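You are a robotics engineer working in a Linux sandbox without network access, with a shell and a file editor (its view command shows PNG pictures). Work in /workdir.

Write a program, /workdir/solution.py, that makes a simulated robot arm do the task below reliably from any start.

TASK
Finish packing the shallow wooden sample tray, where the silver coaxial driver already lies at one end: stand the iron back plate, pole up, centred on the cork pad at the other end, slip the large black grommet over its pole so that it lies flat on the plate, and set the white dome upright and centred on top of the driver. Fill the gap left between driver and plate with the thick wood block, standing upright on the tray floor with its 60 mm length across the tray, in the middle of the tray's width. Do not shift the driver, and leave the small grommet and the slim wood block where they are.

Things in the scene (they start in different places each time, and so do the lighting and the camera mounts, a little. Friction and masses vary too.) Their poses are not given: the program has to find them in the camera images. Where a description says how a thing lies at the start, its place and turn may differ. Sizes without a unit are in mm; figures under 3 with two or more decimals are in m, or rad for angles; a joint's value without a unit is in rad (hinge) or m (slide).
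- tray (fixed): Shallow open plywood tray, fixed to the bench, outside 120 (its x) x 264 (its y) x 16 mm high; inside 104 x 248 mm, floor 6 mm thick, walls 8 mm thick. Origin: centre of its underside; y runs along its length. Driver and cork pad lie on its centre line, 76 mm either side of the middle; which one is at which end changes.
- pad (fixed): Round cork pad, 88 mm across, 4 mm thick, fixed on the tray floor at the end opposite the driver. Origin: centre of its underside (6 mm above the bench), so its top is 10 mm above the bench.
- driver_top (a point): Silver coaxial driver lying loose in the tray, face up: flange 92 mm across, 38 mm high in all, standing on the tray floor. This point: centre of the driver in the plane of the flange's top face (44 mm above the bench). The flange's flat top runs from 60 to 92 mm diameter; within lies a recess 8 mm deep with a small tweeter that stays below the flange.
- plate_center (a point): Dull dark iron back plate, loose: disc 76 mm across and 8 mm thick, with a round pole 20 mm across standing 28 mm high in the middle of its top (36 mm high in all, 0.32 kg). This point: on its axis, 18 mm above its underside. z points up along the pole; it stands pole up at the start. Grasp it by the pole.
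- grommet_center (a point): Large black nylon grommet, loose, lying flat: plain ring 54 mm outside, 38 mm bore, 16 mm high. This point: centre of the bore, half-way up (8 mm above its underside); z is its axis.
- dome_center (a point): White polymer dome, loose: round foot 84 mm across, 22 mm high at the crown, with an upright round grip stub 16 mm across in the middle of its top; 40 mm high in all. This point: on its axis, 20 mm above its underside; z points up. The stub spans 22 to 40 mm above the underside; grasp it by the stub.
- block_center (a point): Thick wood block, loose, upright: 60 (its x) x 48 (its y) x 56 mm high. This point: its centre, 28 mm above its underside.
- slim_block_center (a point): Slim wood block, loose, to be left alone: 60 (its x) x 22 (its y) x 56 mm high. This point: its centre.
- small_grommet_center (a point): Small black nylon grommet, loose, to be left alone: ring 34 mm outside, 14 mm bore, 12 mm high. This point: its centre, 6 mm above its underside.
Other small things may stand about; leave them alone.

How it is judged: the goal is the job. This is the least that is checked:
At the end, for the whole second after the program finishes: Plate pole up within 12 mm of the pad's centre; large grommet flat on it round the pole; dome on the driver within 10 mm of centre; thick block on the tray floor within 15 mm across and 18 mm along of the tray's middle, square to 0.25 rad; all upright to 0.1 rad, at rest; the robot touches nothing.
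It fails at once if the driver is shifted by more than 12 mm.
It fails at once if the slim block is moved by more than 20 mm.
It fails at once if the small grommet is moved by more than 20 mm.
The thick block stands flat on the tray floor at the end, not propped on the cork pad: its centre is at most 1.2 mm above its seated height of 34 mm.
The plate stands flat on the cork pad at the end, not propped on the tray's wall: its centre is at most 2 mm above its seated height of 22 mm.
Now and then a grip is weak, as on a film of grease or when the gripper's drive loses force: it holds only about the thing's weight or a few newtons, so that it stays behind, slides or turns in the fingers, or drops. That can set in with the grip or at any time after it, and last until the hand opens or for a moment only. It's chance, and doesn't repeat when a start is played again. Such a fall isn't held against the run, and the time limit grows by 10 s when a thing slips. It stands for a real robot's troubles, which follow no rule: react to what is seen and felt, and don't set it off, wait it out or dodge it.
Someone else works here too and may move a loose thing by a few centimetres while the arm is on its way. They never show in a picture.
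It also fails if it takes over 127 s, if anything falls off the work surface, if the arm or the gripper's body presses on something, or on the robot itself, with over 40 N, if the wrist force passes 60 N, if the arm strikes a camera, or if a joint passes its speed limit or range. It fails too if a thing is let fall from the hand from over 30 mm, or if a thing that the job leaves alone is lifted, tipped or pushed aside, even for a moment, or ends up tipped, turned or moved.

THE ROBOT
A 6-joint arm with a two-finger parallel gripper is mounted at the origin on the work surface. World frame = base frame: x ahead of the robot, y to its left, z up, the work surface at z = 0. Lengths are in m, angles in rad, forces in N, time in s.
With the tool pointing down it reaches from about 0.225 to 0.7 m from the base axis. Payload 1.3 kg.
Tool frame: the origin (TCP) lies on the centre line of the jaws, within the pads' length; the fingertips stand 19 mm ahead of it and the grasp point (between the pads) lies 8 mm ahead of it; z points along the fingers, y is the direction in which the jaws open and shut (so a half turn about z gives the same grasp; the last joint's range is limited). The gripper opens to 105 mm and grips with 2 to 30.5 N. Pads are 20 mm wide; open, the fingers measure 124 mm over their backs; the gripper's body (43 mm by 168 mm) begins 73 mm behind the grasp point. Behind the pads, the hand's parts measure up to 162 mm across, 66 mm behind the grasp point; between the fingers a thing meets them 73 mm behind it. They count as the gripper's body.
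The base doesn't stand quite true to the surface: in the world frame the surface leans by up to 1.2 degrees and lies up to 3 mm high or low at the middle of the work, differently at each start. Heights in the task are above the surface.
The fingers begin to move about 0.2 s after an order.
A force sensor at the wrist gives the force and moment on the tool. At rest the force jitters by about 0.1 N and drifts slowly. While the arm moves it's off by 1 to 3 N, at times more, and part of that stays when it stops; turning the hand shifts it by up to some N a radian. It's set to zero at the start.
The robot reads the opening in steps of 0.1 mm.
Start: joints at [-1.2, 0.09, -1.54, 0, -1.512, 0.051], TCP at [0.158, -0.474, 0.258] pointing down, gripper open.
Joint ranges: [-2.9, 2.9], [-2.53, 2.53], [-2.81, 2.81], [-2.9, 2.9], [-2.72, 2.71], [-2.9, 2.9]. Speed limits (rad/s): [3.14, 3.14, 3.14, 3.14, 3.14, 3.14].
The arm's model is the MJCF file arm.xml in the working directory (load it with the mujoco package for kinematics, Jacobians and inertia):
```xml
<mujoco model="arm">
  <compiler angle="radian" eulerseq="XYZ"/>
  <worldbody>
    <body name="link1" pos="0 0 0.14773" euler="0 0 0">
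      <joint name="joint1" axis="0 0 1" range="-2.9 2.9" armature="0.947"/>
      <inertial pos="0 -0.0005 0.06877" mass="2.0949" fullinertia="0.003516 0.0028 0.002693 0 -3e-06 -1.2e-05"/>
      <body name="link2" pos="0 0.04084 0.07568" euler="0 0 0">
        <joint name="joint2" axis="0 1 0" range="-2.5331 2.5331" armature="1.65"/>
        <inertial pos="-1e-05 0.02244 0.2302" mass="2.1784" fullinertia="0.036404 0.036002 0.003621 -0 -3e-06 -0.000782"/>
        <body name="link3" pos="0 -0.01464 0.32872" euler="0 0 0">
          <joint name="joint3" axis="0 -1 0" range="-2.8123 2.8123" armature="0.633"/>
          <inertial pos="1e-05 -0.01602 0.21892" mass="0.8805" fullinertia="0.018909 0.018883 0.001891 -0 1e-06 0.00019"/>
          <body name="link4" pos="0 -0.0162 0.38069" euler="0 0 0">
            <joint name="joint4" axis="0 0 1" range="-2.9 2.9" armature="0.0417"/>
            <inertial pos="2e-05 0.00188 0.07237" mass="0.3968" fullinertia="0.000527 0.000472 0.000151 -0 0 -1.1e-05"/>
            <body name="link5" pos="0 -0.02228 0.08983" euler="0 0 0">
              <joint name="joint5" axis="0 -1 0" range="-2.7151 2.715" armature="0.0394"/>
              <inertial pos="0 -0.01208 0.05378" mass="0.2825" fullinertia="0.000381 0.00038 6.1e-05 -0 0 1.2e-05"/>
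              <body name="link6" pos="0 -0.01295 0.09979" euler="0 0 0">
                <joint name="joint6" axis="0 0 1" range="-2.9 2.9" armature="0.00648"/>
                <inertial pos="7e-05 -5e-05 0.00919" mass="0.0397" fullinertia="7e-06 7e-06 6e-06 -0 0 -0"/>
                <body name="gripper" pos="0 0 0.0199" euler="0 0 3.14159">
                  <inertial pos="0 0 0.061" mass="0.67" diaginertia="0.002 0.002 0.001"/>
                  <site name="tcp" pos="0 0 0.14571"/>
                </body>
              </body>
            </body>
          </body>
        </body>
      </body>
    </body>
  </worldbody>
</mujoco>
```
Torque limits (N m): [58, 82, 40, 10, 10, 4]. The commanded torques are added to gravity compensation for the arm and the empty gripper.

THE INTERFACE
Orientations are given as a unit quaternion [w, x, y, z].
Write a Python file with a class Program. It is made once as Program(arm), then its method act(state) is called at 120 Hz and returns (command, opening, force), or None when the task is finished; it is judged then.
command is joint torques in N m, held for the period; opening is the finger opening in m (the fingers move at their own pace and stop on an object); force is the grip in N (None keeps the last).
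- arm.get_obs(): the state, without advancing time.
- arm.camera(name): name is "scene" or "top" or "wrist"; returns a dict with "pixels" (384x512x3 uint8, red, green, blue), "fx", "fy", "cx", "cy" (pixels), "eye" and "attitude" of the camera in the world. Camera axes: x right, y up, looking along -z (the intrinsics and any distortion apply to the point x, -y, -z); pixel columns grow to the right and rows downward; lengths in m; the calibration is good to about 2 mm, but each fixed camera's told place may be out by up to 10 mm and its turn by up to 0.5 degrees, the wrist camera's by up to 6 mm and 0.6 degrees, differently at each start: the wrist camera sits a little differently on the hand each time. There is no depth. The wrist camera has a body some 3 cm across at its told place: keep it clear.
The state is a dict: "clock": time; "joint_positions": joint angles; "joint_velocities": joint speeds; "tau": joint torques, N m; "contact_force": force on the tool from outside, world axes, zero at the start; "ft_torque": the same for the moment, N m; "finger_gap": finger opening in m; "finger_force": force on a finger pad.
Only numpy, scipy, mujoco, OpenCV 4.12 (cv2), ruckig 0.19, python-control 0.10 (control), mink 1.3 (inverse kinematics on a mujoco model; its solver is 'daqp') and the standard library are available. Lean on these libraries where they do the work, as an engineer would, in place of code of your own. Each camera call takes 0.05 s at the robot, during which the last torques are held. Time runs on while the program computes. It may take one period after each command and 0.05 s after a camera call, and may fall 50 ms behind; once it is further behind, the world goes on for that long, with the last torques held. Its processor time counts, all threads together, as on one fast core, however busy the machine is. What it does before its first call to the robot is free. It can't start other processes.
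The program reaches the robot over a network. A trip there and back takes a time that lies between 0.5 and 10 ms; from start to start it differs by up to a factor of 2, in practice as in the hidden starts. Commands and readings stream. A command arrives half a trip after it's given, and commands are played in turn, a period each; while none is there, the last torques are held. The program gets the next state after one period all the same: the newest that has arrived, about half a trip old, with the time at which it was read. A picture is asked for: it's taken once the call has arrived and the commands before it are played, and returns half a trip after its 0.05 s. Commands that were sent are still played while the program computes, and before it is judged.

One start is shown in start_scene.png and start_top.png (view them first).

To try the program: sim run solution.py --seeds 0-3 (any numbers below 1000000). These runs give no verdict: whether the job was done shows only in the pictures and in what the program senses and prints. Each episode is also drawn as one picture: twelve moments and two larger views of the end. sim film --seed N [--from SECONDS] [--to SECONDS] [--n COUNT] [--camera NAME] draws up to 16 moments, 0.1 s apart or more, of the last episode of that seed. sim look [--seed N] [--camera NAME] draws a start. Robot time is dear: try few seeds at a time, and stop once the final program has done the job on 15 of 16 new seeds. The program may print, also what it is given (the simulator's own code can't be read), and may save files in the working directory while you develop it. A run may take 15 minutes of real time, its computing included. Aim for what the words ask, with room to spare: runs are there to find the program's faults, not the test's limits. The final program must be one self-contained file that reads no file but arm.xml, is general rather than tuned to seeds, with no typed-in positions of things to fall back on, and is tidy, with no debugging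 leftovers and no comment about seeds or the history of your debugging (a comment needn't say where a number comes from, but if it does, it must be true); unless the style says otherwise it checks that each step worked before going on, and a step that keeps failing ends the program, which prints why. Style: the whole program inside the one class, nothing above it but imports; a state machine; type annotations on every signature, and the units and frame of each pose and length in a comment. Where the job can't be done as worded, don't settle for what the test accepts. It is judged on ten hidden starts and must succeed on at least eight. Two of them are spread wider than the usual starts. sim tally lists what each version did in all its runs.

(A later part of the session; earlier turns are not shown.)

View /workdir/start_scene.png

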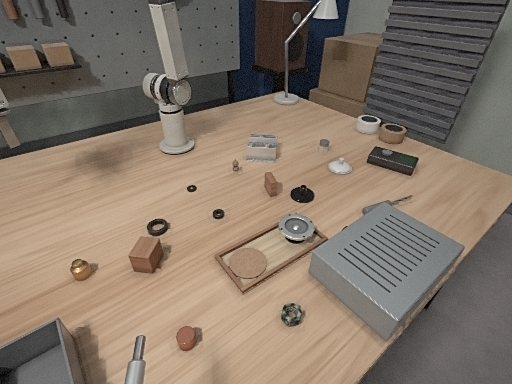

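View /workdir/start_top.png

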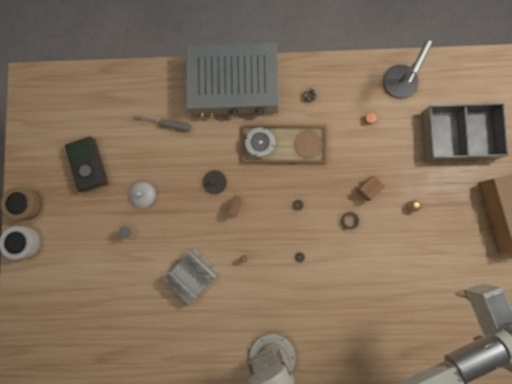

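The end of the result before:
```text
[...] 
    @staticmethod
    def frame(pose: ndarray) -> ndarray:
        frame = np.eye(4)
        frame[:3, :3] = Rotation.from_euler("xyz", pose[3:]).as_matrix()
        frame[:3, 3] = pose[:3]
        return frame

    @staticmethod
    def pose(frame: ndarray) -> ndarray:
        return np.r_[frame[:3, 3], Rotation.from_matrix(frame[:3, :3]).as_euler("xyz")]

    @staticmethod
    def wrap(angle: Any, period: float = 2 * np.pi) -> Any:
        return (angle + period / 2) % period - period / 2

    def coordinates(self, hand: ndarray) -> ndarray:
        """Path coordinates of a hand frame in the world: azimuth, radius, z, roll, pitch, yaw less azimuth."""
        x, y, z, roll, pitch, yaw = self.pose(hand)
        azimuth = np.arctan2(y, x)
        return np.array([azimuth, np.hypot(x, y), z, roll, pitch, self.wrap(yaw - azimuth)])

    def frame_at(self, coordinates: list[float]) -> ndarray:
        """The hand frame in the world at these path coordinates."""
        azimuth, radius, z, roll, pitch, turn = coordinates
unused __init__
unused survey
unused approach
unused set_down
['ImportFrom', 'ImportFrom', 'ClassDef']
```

```bash
cd /workdir && sim tally | tail -30; grep -n "def " solution.py; md5sum solution.py
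```

```bash
cd /workdir && sed -n 1,420p solution.py
```

```text
version 1, dev/probe.py: 1 runs, on seeds 1; peak wrist force 0 N, highest fall 0 mm, largest shift of a thing to be left alone 0 mm
version 2, dev/probe.py: 1 runs, on seeds 1; peak wrist force 1 N, highest fall 0 mm, largest shift of a thing to be left alone 0 mm
version 3, dev/rec.py: 2 runs, on seeds 25,46; peak wrist force 2 N, highest fall 0 mm, largest shift of a thing to be left alone 0 mm
version 4, dev/logged.py: 1 runs, on seeds 1; peak wrist force 5 N, highest fall 1 mm, largest shift of a thing to be left alone 0 mm
version 5, dev/logged.py: 4 runs, on seeds 2-5; peak wrist force 5 N, highest fall 1 mm, largest shift of a thing to be left alone 0 mm
version 6, dev/logged.py: 4 runs, on seeds 4-7; peak wrist force 5 N, highest fall 0 mm, largest shift of a thing to be left alone 0 mm
version 7, dev/inj.py: 1 runs, on seeds 8; peak wrist force 5 N, highest fall 69 mm, largest shift of a thing to be left alone 0 mm
version 8, dev/inj.py: 2 runs, on seeds 9-10; peak wrist force 6 N, highest fall 65 mm, largest shift of a thing to be left alone 1 mm
version 9, dev/inj.py: 1 runs, on seeds 32; peak wrist force 2 N, highest fall 0 mm, largest shift of a thing to be left alone 0 mm
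version 10, dev/inj.py: 1 runs, on seeds 32; peak wrist force 8 N, highest fall 0 mm, largest shift of a thing to be left alone 0 mm
version 11, dev/logged.py: 3 runs, on seeds 74,135,143; peak wrist force 5 N, highest fall 0 mm, largest shift of a thing to be left alone 0 mm
The program as it stands hasn't run.
149:    def __init__(self, arm: Any) -> None:
198:    def act(self, state: dict[str, Any]) -> tuple[ndarray, float, float] | None:
210:    def run(self) -> Generator[None, None, None]:
222:    def report(self, message: str) -> None:
225:    def retry(self, why: str, state: State) -> State:
231:    def survey(self) -> Generator[None, None, State]:
260:    def calibrate(self) -> Generator[None, None, State]:
278:        def residuals(unknowns: ndarray) -> ndarray:
302:    def choose(self) -> Generator[None, None, State]:
310:    def find(self) -> Generator[None, None, State]:
337:    def approach(self) -> Generator[None, None, State]:
358:    def grip(self) -> Generator[None, None, State]:
394:    def carry(self) -> Generator[None, None, State]:
408:    def set_down(self) -> Generator[None, None, State]:
434:    def check(self) -> Generator[None, None, State]:
459:    def waiting(self) -> list[str]:
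463:    def seat(self, name: str) -> ndarray:
477:    def is_seated(self, name: str, pose: ndarray) -> bool:
482:    def ground(self, pose: ndarray) -> float:
493:    def locate(self, view: View, near: ndarray) -> Generator[None, None, Fit]:
509:    def fit_lying(self, view: View, near: ndarray) -> Generator[None, None, Fit]:
516:    def fit_leaning(self, views: list[View], near: ndarray) -> Generator[None, None, Fit]:
526:    def has_toppled(self, upright: Fit) -> Generator[None, None, bool]:
535:    def lookalikes(self) -> tuple[ndarray, ...]:
543:    def best_grip(self, pose: ndarray) -> ndarray:
565:    def hover(self) -> ndarray:
571:    def hand_for(self, pose: ndarray) -> ndarray:
582:    def measure_hold(self, view: View) -> Generator[None, None, None]:
607:    def stopover(self) -> ndarray:
624:    def clear_map(self, pose: ndarray, radius: float) -> None:
629:    def lower(self, near: ndarray, end: ndarray, speed: float,
642:    def lift(self, stop: Callable[[], bool]) -> Generator[None, None, bool]:
648:    def let_go(self) -> Generator[None, None, None]:
654:    def rise(self) -> Generator[None, None, None]:
660:    def lost(self) -> bool:
664:    def weak(self) -> bool:
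668:    def putting_back(self) -> bool:
672:    def dropped(self) -> State:
677:    def facing(self, pose: ndarray) -> float:
682:    def viewpoint(self, target: ndarray, yaw: float, distance: float, roll: float = 0.0,
692:    def halt(self) -> None:
701:    def head_for(self, pose: ndarray, pace: float = 1.0, sink: float = np.inf) -> None:
711:    def move(self, pose: ndarray, pace: float = 1.0, sink: float = np.inf,
721:    def wait(self, seconds: float, until: Callable[[], bool] = bool) -> Generator[None, None, None]:
726:    def settle(self) -> Generator[None, None, None]:
731:    def advance(self) -> None:
744:    def servo(self) -> ndarray:
768:    def frame(pose: ndarray) -> ndarray:
775:    def pose(frame: ndarray) -> ndarray:
779:    def wrap(angle: Any, period: float = 2 * np.pi) -> Any:
782:    def coordinates(self, hand: ndarray) -> ndarray:
788:    def frame_at(self, coordinates: list[float]) -> ndarray:
794:    def hand_in_world(self) -> ndarray:
802:    def hand(self) -> ndarray:
806:    def in_tray(self, y: float, z: float) -> ndarray:
810:    def in_tray_frame(self, pose: ndarray) -> ndarray:
814:    def shifted(self, pose: ndarray, x: float = 0.0, y: float = 0.0, z: float = 0.0) -> ndarray:
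819:    def lean(pose: ndarray) -> float:
824:    def apart(first: ndarray, second: ndarray) -> float:
830:    def look(self, camera: str = "wrist") -> Generator[None, None, View]:
836:    def develop(self, shot: dict[str, Any], on_wrist: bool) -> View:
853:    def camera(self, view: View) -> ndarray:
858:    def project(view: View, to_camera: ndarray, points: ndarray) -> ndarray:
864:    def sample(image: ndarray, pixels: ndarray, outside: float = 0.0) -> ndarray:
869:    def rim(prism: Prism, count: int = 72) -> tuple[ndarray, ndarray]:
881:    def solid(self, prism: Prism, pose: ndarray) -> ndarray:
888:    def clear_sight(self, view: View, solids: tuple[ndarray, ...] = ()) -> ndarray:
908:    def likeness(view: View, name: str) -> ndarray:
927:    def cells(centre: ndarray, span: float, size: float = CELL) -> ndarray:
932:    def flatten(self, view: View, image: ndarray, cells: ndarray, z: float) -> ndarray:
940:    def search(self, view: View, name: str, near: ndarray,
979:    def search_tray(self, view: View, near: ndarray, span: float) -> Generator[None, None, tuple[float, ndarray]]:
1005:    def tangents(self, view: View, to_camera: ndarray, points: ndarray, outward: ndarray) -> ndarray:
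1011:    def find_edges(self, view: View, sight: ndarray, prism: Prism, to_camera: ndarray, window: int,
1046:    def misses(self, view: View, to_camera: ndarray, edges: Edges) -> ndarray:
1050:    def fit(self, views: list[View], shape: tuple[Prism, ...], guess: ndarray, spread: ndarray,
1060:        def misses(shift: ndarray) -> ndarray:
1065:        def residuals(shift: ndarray) -> ndarray:
1086:    def bench_height(self, views: list[View], near: ndarray) -> Generator[None, None, float]:
1104:    def fit_rings(self, view: View, near: ndarray) -> Generator[None, None, Fit]:
9863d88717333f24db55b578a251655b  solution.py
```

```text
from __future__ import annotations

import itertools
from collections import Counter, deque
from collections.abc import Callable, Generator
from enum import Enum, auto
from typing import Any, NamedTuple

import cv2
import mink
import mujoco
import numpy as np
import ruckig
from numpy import ndarray
from scipy.optimize import least_squares
from scipy.spatial.transform import Rotation


class Program:
    """Packs the sample tray: plate on the pad, grommet on the plate, dome on the driver, block between.

    Units are m, rad, N and s, and px in pictures. The frames:
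      world   the robot's base frame.
      bench   the world frame, leaned and raised so that the work surface is z = 0.
      hand    origin midway between the fingertips, z up along the fingers, y along the jaws' travel,
              x towards the wrist camera.
      part    origin at the centre of the part's underside, z up.
      tray    origin at the centre of its underside, +y towards the driver.
      camera  x right, y down, z ahead.
    A pose is [x, y, z, roll, pitch, yaw] (m, rad), in the bench frame unless a comment says otherwise.
    A frame is the same thing as a 4x4 matrix. A bare number that sets a height, a distance or a
    clearance is in m, along the axes of the pose that it is applied to.

    Each state of the machine is a generator: it yields once per control period and returns the next
    state. Long computations yield too, so that the servo keeps running.
    """

    class State(Enum):
        SURVEY = auto()
        CALIBRATE = auto()
        CHOOSE = auto()
        FIND = auto()
        APPROACH = auto()
        GRIP = auto()
        CARRY = auto()
        SET_DOWN = auto()
        CHECK = auto()
        DONE = auto()
        FAILED = auto()

    class Prism(NamedTuple):
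        """An upright outline that shows as an edge in pictures; m, part frame."""
        half: tuple[float, ...]  # a radius, or half its size along x and along y
        low: float  # z of its foot
        high: float  # z of its top
        hollow: bool = False  # whether it is a hole
        y: float = 0.0  # of its centre

    class Part(NamedTuple):
        """A thing to pack and how it is gripped; m, part frame."""
        shape: tuple[Program.Prism, ...]
        height: float
        width: float  # between the fingers
        play: float  # between it and each finger before they close
        tips: float  # height of the fingertips
        squeeze: float  # N
        tolerance: float  # how far from its seat it may end

    class View(NamedTuple):
        """A picture and where it was taken from."""
        colours: ndarray  # per pixel: log brightness, greyness, redness
        relief: ndarray  # the same, less the colour of the bench around
        lens: ndarray  # 3x3 camera matrix, px
        told: ndarray  # camera frame in the world, as told
        on_wrist: bool
        hand: ndarray  # hand frame in the world
        gap: float  # finger opening, m

    class Edges(NamedTuple):
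        """The edges found along one prism's outline in one picture."""
        points: ndarray  # outline points that have a distinct edge; m, part frame
        pixels: ndarray  # where each edge was found, px
        normals: ndarray  # its unit normal in the picture
        sought: int  # how many points were visible, with or without an edge

    class Fit(NamedTuple):
        """A shape matched to pictures."""
        pose: ndarray
        support: float  # how well the pictures bear it out, from 0 to 1
        edges: tuple[Program.Edges, ...] = ()

    # Shapes; m, part frame. Plate, grommet and block show a little smaller in pictures than their nominal sizes.
    END = 0.076  # driver and pad from the tray's middle, m
    FLOOR = 0.006  # the tray's floor above the bench, m
    PAD = Prism((0.044,), FLOOR, 0.010, y=-END)  # m, tray frame
    TRAY = (Prism((0.060, 0.132), 0.0, 0.016), Prism((0.052, 0.124), FLOOR, 0.016, hollow=True), PAD)  # m, tray frame
    DRIVER = (Prism((0.046,), 0.034, 0.038), Prism((0.030,), 0.038, 0.038, hollow=True))
    DRIVER_BULK = Prism((0.047,), 0.0, 0.038)
    PARTS = dict(
        plate=Part((Prism((0.0373,), 0.001, 0.007),),
                   height=0.036, width=0.020, play=0.012, tips=0.012, squeeze=30.0, tolerance=0.005),
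        grommet=Part((Prism((0.0263,), 0.001, 0.015),),
                     height=0.016, width=0.054, play=0.006, tips=0.004, squeeze=20.0, tolerance=0.011),
        dome=Part((Prism((0.042,), 0.0, 0.003),),
                  height=0.040, width=0.016, play=0.012, tips=0.0245, squeeze=25.0, tolerance=0.005),
        block=Part((Prism((0.0237, 0.0297), 0.0005, 0.0555),),
                   height=0.056, width=0.060, play=0.006, tips=0.028, squeeze=25.0, tolerance=0.005))
    # Circles (radius, height; m, part frame) that still show when a part lies on something of its own colour.
    RINGS = dict(grommet=((0.0265, 0.016), (0.0195, 0.016)), dome=((0.008, 0.040), (0.042, 0.003)))
    TOPPLED = (Prism((0.028, 0.030), 0.0, 0.048),)  # the block on its side
    WALL = Prism((0.004, 0.145), 0.0, 0.016)  # one of the tray's long walls
    BORE = 0.019  # the grommet's inner radius, m

    # Robot.
    PERIOD = 1 / 120  # s
    FINGERTIPS = np.array([[1, 0, 0, 0], [0, -1, 0, 0], [0, 0, -1, 0.019], [0, 0, 0, 1.0]])  # hand in tool
    UP = np.array([0, 0, 1, 0, 0, 0])  # added to a pose, raises it by 1 m
    FLAT = np.array([1, 1, 0, 0, 0, 1])  # multiplied into a pose, lays it flat on the bench
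    OPEN = 0.105  # m
    REACH = (0.21, 0.74)  # from the base axis, m
    TURN = 2.6  # the hand's largest yaw from the arm's direction, rad
    TRAVEL_HEIGHT = 0.125  # of the fingertips above the bench, m
    HOVER_HEIGHT = 0.095  # of the fingertips above the bench before a grip, m
    CARRY_HEIGHT = 0.095  # of a held part's underside above the bench, m
    RETRIES = 7  # failed steps allowed for each part
    SPEED = np.array([1.1, 0.35, 0.35, 1.0, 1.0, 1.8])  # path coordinates, m/s and rad/s
    DRY_FRICTION = np.array([1.7, 4.7, 1.95, 0.45, 0.45, 0.15])  # first guess, N m
    VISCOUS_FRICTION = np.array([1.4, 4.0, 0.8, 0.4, 0.4, 0.17])  # N m s/rad
    STICKING = np.array([0.5, 0.5, 0.5, 2.0, 2.0, 4.0]) * 1e-3  # error at which a stuck joint is pushed on, rad
    TORQUE = np.array([30.0, 40.0, 20.0, 5.0, 5.0, 2.0])  # largest command, N m

    # Vision.
    CELL = 0.003  # side of a cell in maps of the bench, m
    SEEN = 0.7  # the support that a fit needs for the thing to count as found
    EDGE_ERROR = 3.3  # the error allowed for one edge point, wide because neighbours err together, px
    NOISE = np.array([0.04, 0.02, 0.005])  # of the colour channels
    MIRRORING = np.array([0.0, 0.1, 0.0])  # what the bench, mirrored in a part's side, does to them
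    SHADOW = np.array([0.5, 0.08, 0.0])  # how they change across the edge of a shadow
    # How far a pose may be from its guess; m and rad, part frame.
    LYING = np.array([1.0, 1.0, 0.0005, 0.003, 0.003, 1.0])
    LEANING = np.array([1.0, 1.0, 0.01, 0.3, 0.3, 1.0])
    FIRM = np.array([0.0005, 0.0005, 0.001, 0.01, 0.01, 0.02])
    SLIPPED = np.array([0.001, 0.0005, 0.01, 0.01, 0.1, 0.02])
    UNCALIBRATED = np.array([1.0, 1.0, 0.02, 0.03, 0.03, 1.0])
    # Yaw from facing the tray (rad), distance (m), roll and pitch of the hand (rad).
    CALIBRATION_VIEWS = ((1.57, 0.38, 0.0, -0.28), (0.0, 0.30, 0.35, -0.2), (0.0, 0.30, 0.0, 0.12),
                         (0.0, 0.30, -0.35, -0.2), (-1.57, 0.38, 0.0, 0.0))

    def __init__(self, arm: Any) -> None:
        cv2.setNumThreads(1)
        self.arm = arm
        self.model = mujoco.MjModel.from_xml_path("arm.xml")
        self.model.opt.gravity[:] = 0  # the robot compensates gravity itself
        self.data = mujoco.MjData(self.model)
        self.reference = mink.Configuration(self.model)
        self.tool_task = mink.FrameTask("tcp", "site", position_cost=1.0, orientation_cost=0.3)
        self.joint_limits = [mink.ConfigurationLimit(self.model, min_distance_from_limits=0.05),
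                             mink.VelocityLimit(self.model, {f"joint{i}": 2.6 for i in range(1, 7)})]
        self.planner = ruckig.Ruckig(6, self.PERIOD)
        self.path = ruckig.InputParameter(6)
        self.path.synchronization = ruckig.Synchronization.Phase
        self.path.minimum_duration = 0.05  # s; the planner can't time a move of next to no length
        self.path_step = ruckig.OutputParameter(6)
        self.moving = False
        self.wanted: deque[ndarray] = deque(maxlen=4)  # the latest joint references, rad
        self.friction = self.DRY_FRICTION.copy()  # N m
        self.integral = np.zeros(6)  # N m
        self.forces: deque[ndarray] = deque(maxlen=4)  # the latest wrist forces; N, world axes
        self.opening = self.OPEN  # m
        self.squeeze = 20.0  # N
        self.sensed: dict[str, Any] = {}

        self.bench = np.eye(4)  # bench frame in the world
        self.mount = np.eye(4)  # the wrist camera's true frame in its told frame
        self.tray = np.zeros(6)  # pose
        self.driver = np.zeros(6)  # pose
        self.eye = np.eye(4)  # the wrist camera's told frame in the hand frame
        self.home: ndarray | None = None  # the hand's pose at the start, out of the top camera's way
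        self.calibrated = False
        self.map = np.empty((0, 0))  # clutter on the bench, 0 to 1 for each cell
        self.map_cells = np.empty((0, 0, 2))  # m, bench frame
        self.leads: dict[str, list[ndarray]] = {}  # poses near which each part may lie, likeliest first
        self.poses: dict[str, ndarray] = {}  # where each part was last seen
        self.packed: set[str] = set()
        self.handled: set[str] = set()  # parts that the fingers have been at, which may no longer lie flat
        self.checked = False  # whether the whole tray has been looked at since a part was last touched
        self.failures: Counter[str] = Counter()
        self.name = "tray"  # the thing being dealt with
        self.overhead: Program.View | None = None  # the picture of it from straight above
        self.grip_pose = np.zeros(6)  # the hand's pose when gripping it
        self.gripped = np.zeros(6)  # its pose in the hand frame when the fingers closed
        self.held = np.zeros(6)  # its pose in the hand frame now
        self.refusals = 0  # how often it has failed to go down to its seat in this grip
        self.goal = np.zeros(6)  # the pose that it is being taken to
        self.state = self.State.SURVEY
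        self.machine = self.run()

    def act(self, state: dict[str, Any]) -> tuple[ndarray, float, float] | None:
        self.sensed = state
        self.forces.append(np.asarray(state["contact_force"]))
        if not self.wanted:
            self.halt()
        if next(self.machine, "finished") == "finished":
            return None
        self.advance()
        return self.servo(), self.opening, self.squeeze

    # ---------------------------------------------------------------- the state machine

    def run(self) -> Generator[None, None, None]:
        """Run the method named after each state in turn, and leave the hand clear of the work."""
        while self.state not in (self.State.DONE, self.State.FAILED):
            self.state = yield from getattr(self, self.state.name.lower())()
        yield from self.rise()
        yield from self.settle()
        if self.state is self.State.DONE:
            errors = (f"{name} {self.apart(self.poses[name], self.seat(name)) * 1000:.1f}" for name in self.PARTS)
            self.report(f"the tray is packed; mm off centre: {', '.join(errors)}")
        else:
            self.report("giving up")

    def report(self, message: str) -> None:
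        print(f"{self.sensed['clock']:6.1f} s  {message}")

    def retry(self, why: str, state: State) -> State:
        """Note a step that failed. Go on with `state`, unless the same part has failed too often."""
        self.report(f"{self.name}: {why}")
        self.failures[self.name] += 1
        return state if self.failures[self.name] <= self.RETRIES else self.State.FAILED

    def survey(self) -> Generator[None, None, State]:
        """From the start pose, find the tray and the unpacked parts roughly in the top camera's picture."""
        if self.home is None:
            self.home = self.hand()
            view = yield from self.look()
            self.eye = np.linalg.inv(view.hand) @ view.told
        else:
            yield from self.rise()
            yield from self.move(self.home)
        view = yield from self.look("top")
        ahead = np.array([self.REACH[1] / 2, 0, 0, 0, 0, 0])
        if not self.calibrated:
            score, self.tray = yield from self.search_tray(view, ahead, self.REACH[1])
            self.driver = self.in_tray(self.END, self.FLOOR)
            if score < 0.02:
                return self.retry("not in the top picture", self.State.SURVEY)
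        taken = [self.driver] + ([] if self.handled else [self.in_tray(-self.END, 0)])
        for name in reversed(self.waiting()):  # the dome before the plate, which can glare as brightly
            matches = yield from self.search(view, name, ahead, self.REACH[1])
            matches = [(score, pose) for score, pose in matches
                       if score > 0.4 and all(self.apart(pose, place) > 0.04 for place in taken)]
            self.leads[name] = [pose for _, pose in matches[:2]]
            taken += [pose for score, pose in matches[:1] if score > 0.8]
            if name in self.handled:
                self.leads[name].append(self.seat(name))
        self.map_cells = self.cells(ahead, self.REACH[1])
        self.map = self.flatten(view, self.likeness(view, "clutter"), self.map_cells, 0.02)
        return self.State.CHOOSE if self.calibrated else self.State.CALIBRATE

    def calibrate(self) -> Generator[None, None, State]:
        """Look at the tray from several sides; solve for it, the driver, the bench and the camera's mount."""
        sightings = []
        for yaw, distance, roll, pitch in self.CALIBRATION_VIEWS:
            yield from self.move(self.viewpoint(self.tray, self.facing(self.tray) + yaw, distance, roll, pitch))
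            view = yield from self.look()
            _, guess = yield from self.search_tray(view, self.driver, 0.05)
            bulk = self.solid(self.DRIVER_BULK, self.shifted(guess, y=self.END, z=self.FLOOR))
            tray = yield from self.fit([view], self.TRAY, guess, self.UNCALIBRATED, (bulk,))
            guess = self.shifted(tray.pose, y=self.END, z=self.FLOOR)
            driver = yield from self.fit([view], self.DRIVER, guess, self.LYING)
            if tray.support > 0.4 and driver.support > self.SEEN:  # pad or walls may blend in with the wood
                sightings.append((view, tray.edges + driver.edges))
                self.tray = tray.pose * self.FLAT
                self.driver = self.in_tray(self.END, self.FLOOR)
        if len(sightings) < len(self.CALIBRATION_VIEWS) - 1:
            return self.retry("not seen well enough by the wrist camera", self.State.SURVEY)

        def residuals(unknowns: ndarray) -> ndarray:
            """Unknowns: mount pose, tray pose in the world, driver in the tray frame (m), each outline's bias (px)."""
            mount, tray = self.frame(unknowns[:6]), self.frame(unknowns[6:12])
            driver = tray @ self.frame(np.r_[unknowns[12:15], 0, 0, 0])
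            frames = [tray] * len(self.TRAY) + [driver] * len(self.DRIVER)
            misses = []
            for view, outlines in sightings:
                to_camera = np.linalg.inv(view.told @ mount)
                misses += [self.misses(view, to_camera @ frame, edges) + bias
                           for frame, edges, bias in zip(frames, outlines, unknowns[15:])]
            priors = np.r_[unknowns[:6] / 0.005, unknowns[9:11] / 0.012, unknowns[15:]]
            return np.r_[np.concatenate(misses) / self.EDGE_ERROR, priors]

        start = np.r_[np.zeros(6), self.tray, 0, self.END, self.FLOOR, np.zeros(len(self.TRAY + self.DRIVER))]
        solution = least_squares(residuals, start, method="lm", xtol=1e-5, ftol=1e-4)
        if np.std(solution.fun) * self.EDGE_ERROR > 1.5:
            return self.retry("the calibration views disagree", self.State.SURVEY)
        self.mount = self.frame(solution.x[:6])
        self.tray = solution.x[6:12] * self.FLAT
        self.bench = self.frame(solution.x[6:12]) @ np.linalg.inv(self.frame(self.tray))
        self.driver = self.shifted(self.tray, *solution.x[12:14], z=self.FLOOR)
        self.calibrated = True
        return self.State.CHOOSE

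    def choose(self) -> Generator[None, None, State]:
        """Take up the first part that isn't packed yet."""
        yield
        if not self.waiting():
            return self.State.DONE if self.checked else self.State.CHECK
        self.name = self.waiting()[0]
        return self.State.FIND

    def find(self) -> Generator[None, None, State]:
        """Look straight down on the part's likeliest place, measure its pose and choose the grip."""
        if not self.leads[self.name]:
            return self.retry("not found", self.State.SURVEY)
        lead = self.leads[self.name].pop(0)
        yield from self.rise()
        self.opening = self.OPEN
        for _ in range(3):
            azimuth = np.arctan2(lead[1], lead[0])
            yield from self.move(self.viewpoint(lead * self.FLAT, azimuth, 0.29, pitch=-0.16))
            self.overhead = yield from self.look()
            fit = yield from self.locate(self.overhead, lead)
            centred, lead = self.apart(fit.pose, lead) < 0.03, fit.pose
            if centred or fit.support < 0.4:
                break
        if self.name == "block" and self.name in self.handled and (yield from self.has_toppled(fit)):
            self.report("block: it has toppled onto its side, and this program can't stand it up")
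            return self.State.FAILED
        if fit.support < self.SEEN or not centred:
            return self.State.FIND
        self.poses[self.name] = fit.pose
        if self.is_seated(self.name, fit.pose):
            self.packed.add(self.name)
            return self.State.CHOOSE
        self.grip_pose = self.best_grip(np.r_[fit.pose[:3], 0, 0, fit.pose[5]])
        return self.State.APPROACH

    def approach(self) -> Generator[None, None, State]:
        """Hover over the part; make sure that it is still there, and measure its height or how it leans."""
        known = self.poses[self.name]
        self.leads[self.name].insert(0, known)
        yield from self.move(self.hover())
        view = yield from self.look()
        fit = yield from self.fit_lying(view, known)
        lies_flat = fit.support > 0.85 and self.apart(fit.pose, known) < 0.003 and self.lean(known) < 0.08
        if self.name in self.handled and not lies_flat:
            leaning = yield from self.fit_leaning([self.overhead, view], known)
            if leaning.support > self.SEEN and self.lean(leaning.pose) > 0.08:
                self.poses[self.name] = leaning.pose
                self.grip_pose = self.best_grip(leaning.pose)
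                return self.State.GRIP
        if fit.support < 0.5 or self.apart(fit.pose, known) > 0.005:
            return self.retry("no longer where it was seen", self.State.FIND)
        if self.ground(known) == 0:
            known[2] = yield from self.bench_height([self.overhead, view], known)
            self.grip_pose[2] = known[2] + self.PARTS[self.name].tips
        return self.State.GRIP

    def grip(self) -> Generator[None, None, State]:
        """Lower the fingers round the part, close them and lift it."""
        part, pose = self.PARTS[self.name], self.poses[self.name]
        self.opening = part.width + 2 * part.play
        yield from self.move(self.hover())
        yield from self.wait(1.0, lambda: self.sensed["finger_gap"] < self.opening + 0.004)
        self.handled.add(self.name)
        self.checked = False
        overlap = part.height - part.tips
        if (yield from self.lower(self.shifted(self.grip_pose, z=overlap + 0.004), self.grip_pose, 0.05)):
            if self.hand()[2] - self.grip_pose[2] > overlap - 0.008:
                yield from self.move(self.hover())
                return self.retry("the fingers met something on the way down", self.State.FIND)
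            yield from self.move(self.shifted(self.hand(), z=0.002))
        self.opening, self.squeeze = 0.0, part.squeeze
        yield from self.wait(0.3)
        yield from self.wait(0.8, lambda: not self.weak())
        yield from self.wait(0.1)
        if not -0.003 < self.sensed["finger_gap"] - part.width < 0.006:
            yield from self.let_go()
            return self.retry("the fingers didn't close on it", self.State.FIND)
        start = self.hand()
        x, _, z, _ = np.linalg.inv(self.frame(start)) @ self.frame(pose)[:, 3]
        self.gripped = self.held = np.array([x, 0, z, 0, 0, 0])
        self.goal, self.refusals = self.seat(self.name), 0
        self.clear_map(pose, part.shape[0].half[-1] + 0.03)
        if (yield from self.lift(lambda: self.lost() or self.weak())):
            return self.State.CARRY
        yield from self.move(self.hand())
        yield from self.wait(0.15)
        if self.lost():
            return self.dropped()
        yield from self.lower(self.hand(), start, 0.06, self.lost)
        yield from self.let_go()
        return self.retry("the grip went weak, so it was put down again", self.State.FIND)

    def carry(self) -> Generator[None, None, State]:
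        """Bring the part near its goal, see how it sits in the hand, and bring it over the goal."""
        stop = self.hand_for(self.goal)
        stop[:3] = *self.stopover(), self.CARRY_HEIGHT - self.held[2]
        if not (yield from self.move(stop, 0.7, stop=self.lost)):
            return self.dropped()
        view = yield from self.look()
        yield from self.measure_hold(view)
        over = self.hand_for(self.goal)
        over[2] += self.CARRY_HEIGHT - self.goal[2]
        if not (yield from self.move(over, 0.7, stop=self.lost)):
            return self.dropped()
        return self.State.SET_DOWN

    def set_down(self) -> Generator[None, None, State]:
        """Lower the part until it rests on something, and let go unless that is well above its goal.

        A weak grip lets the part slide up the fingers unfelt, so the descent also ends a little
        below the height at which the part must be down even in its first grip.
        """
        resting = self.hand_for(self.goal)
        deepest = resting + (self.held[2] - self.gripped[2] - 0.004) * self.UP
        yield from self.lower(resting + 0.015 * self.UP, deepest, 0.02, self.lost)
        if self.lost():
            return self.dropped()
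        excess = self.hand()[2] - resting[2]
        if excess > 0.005 and not self.putting_back():
```

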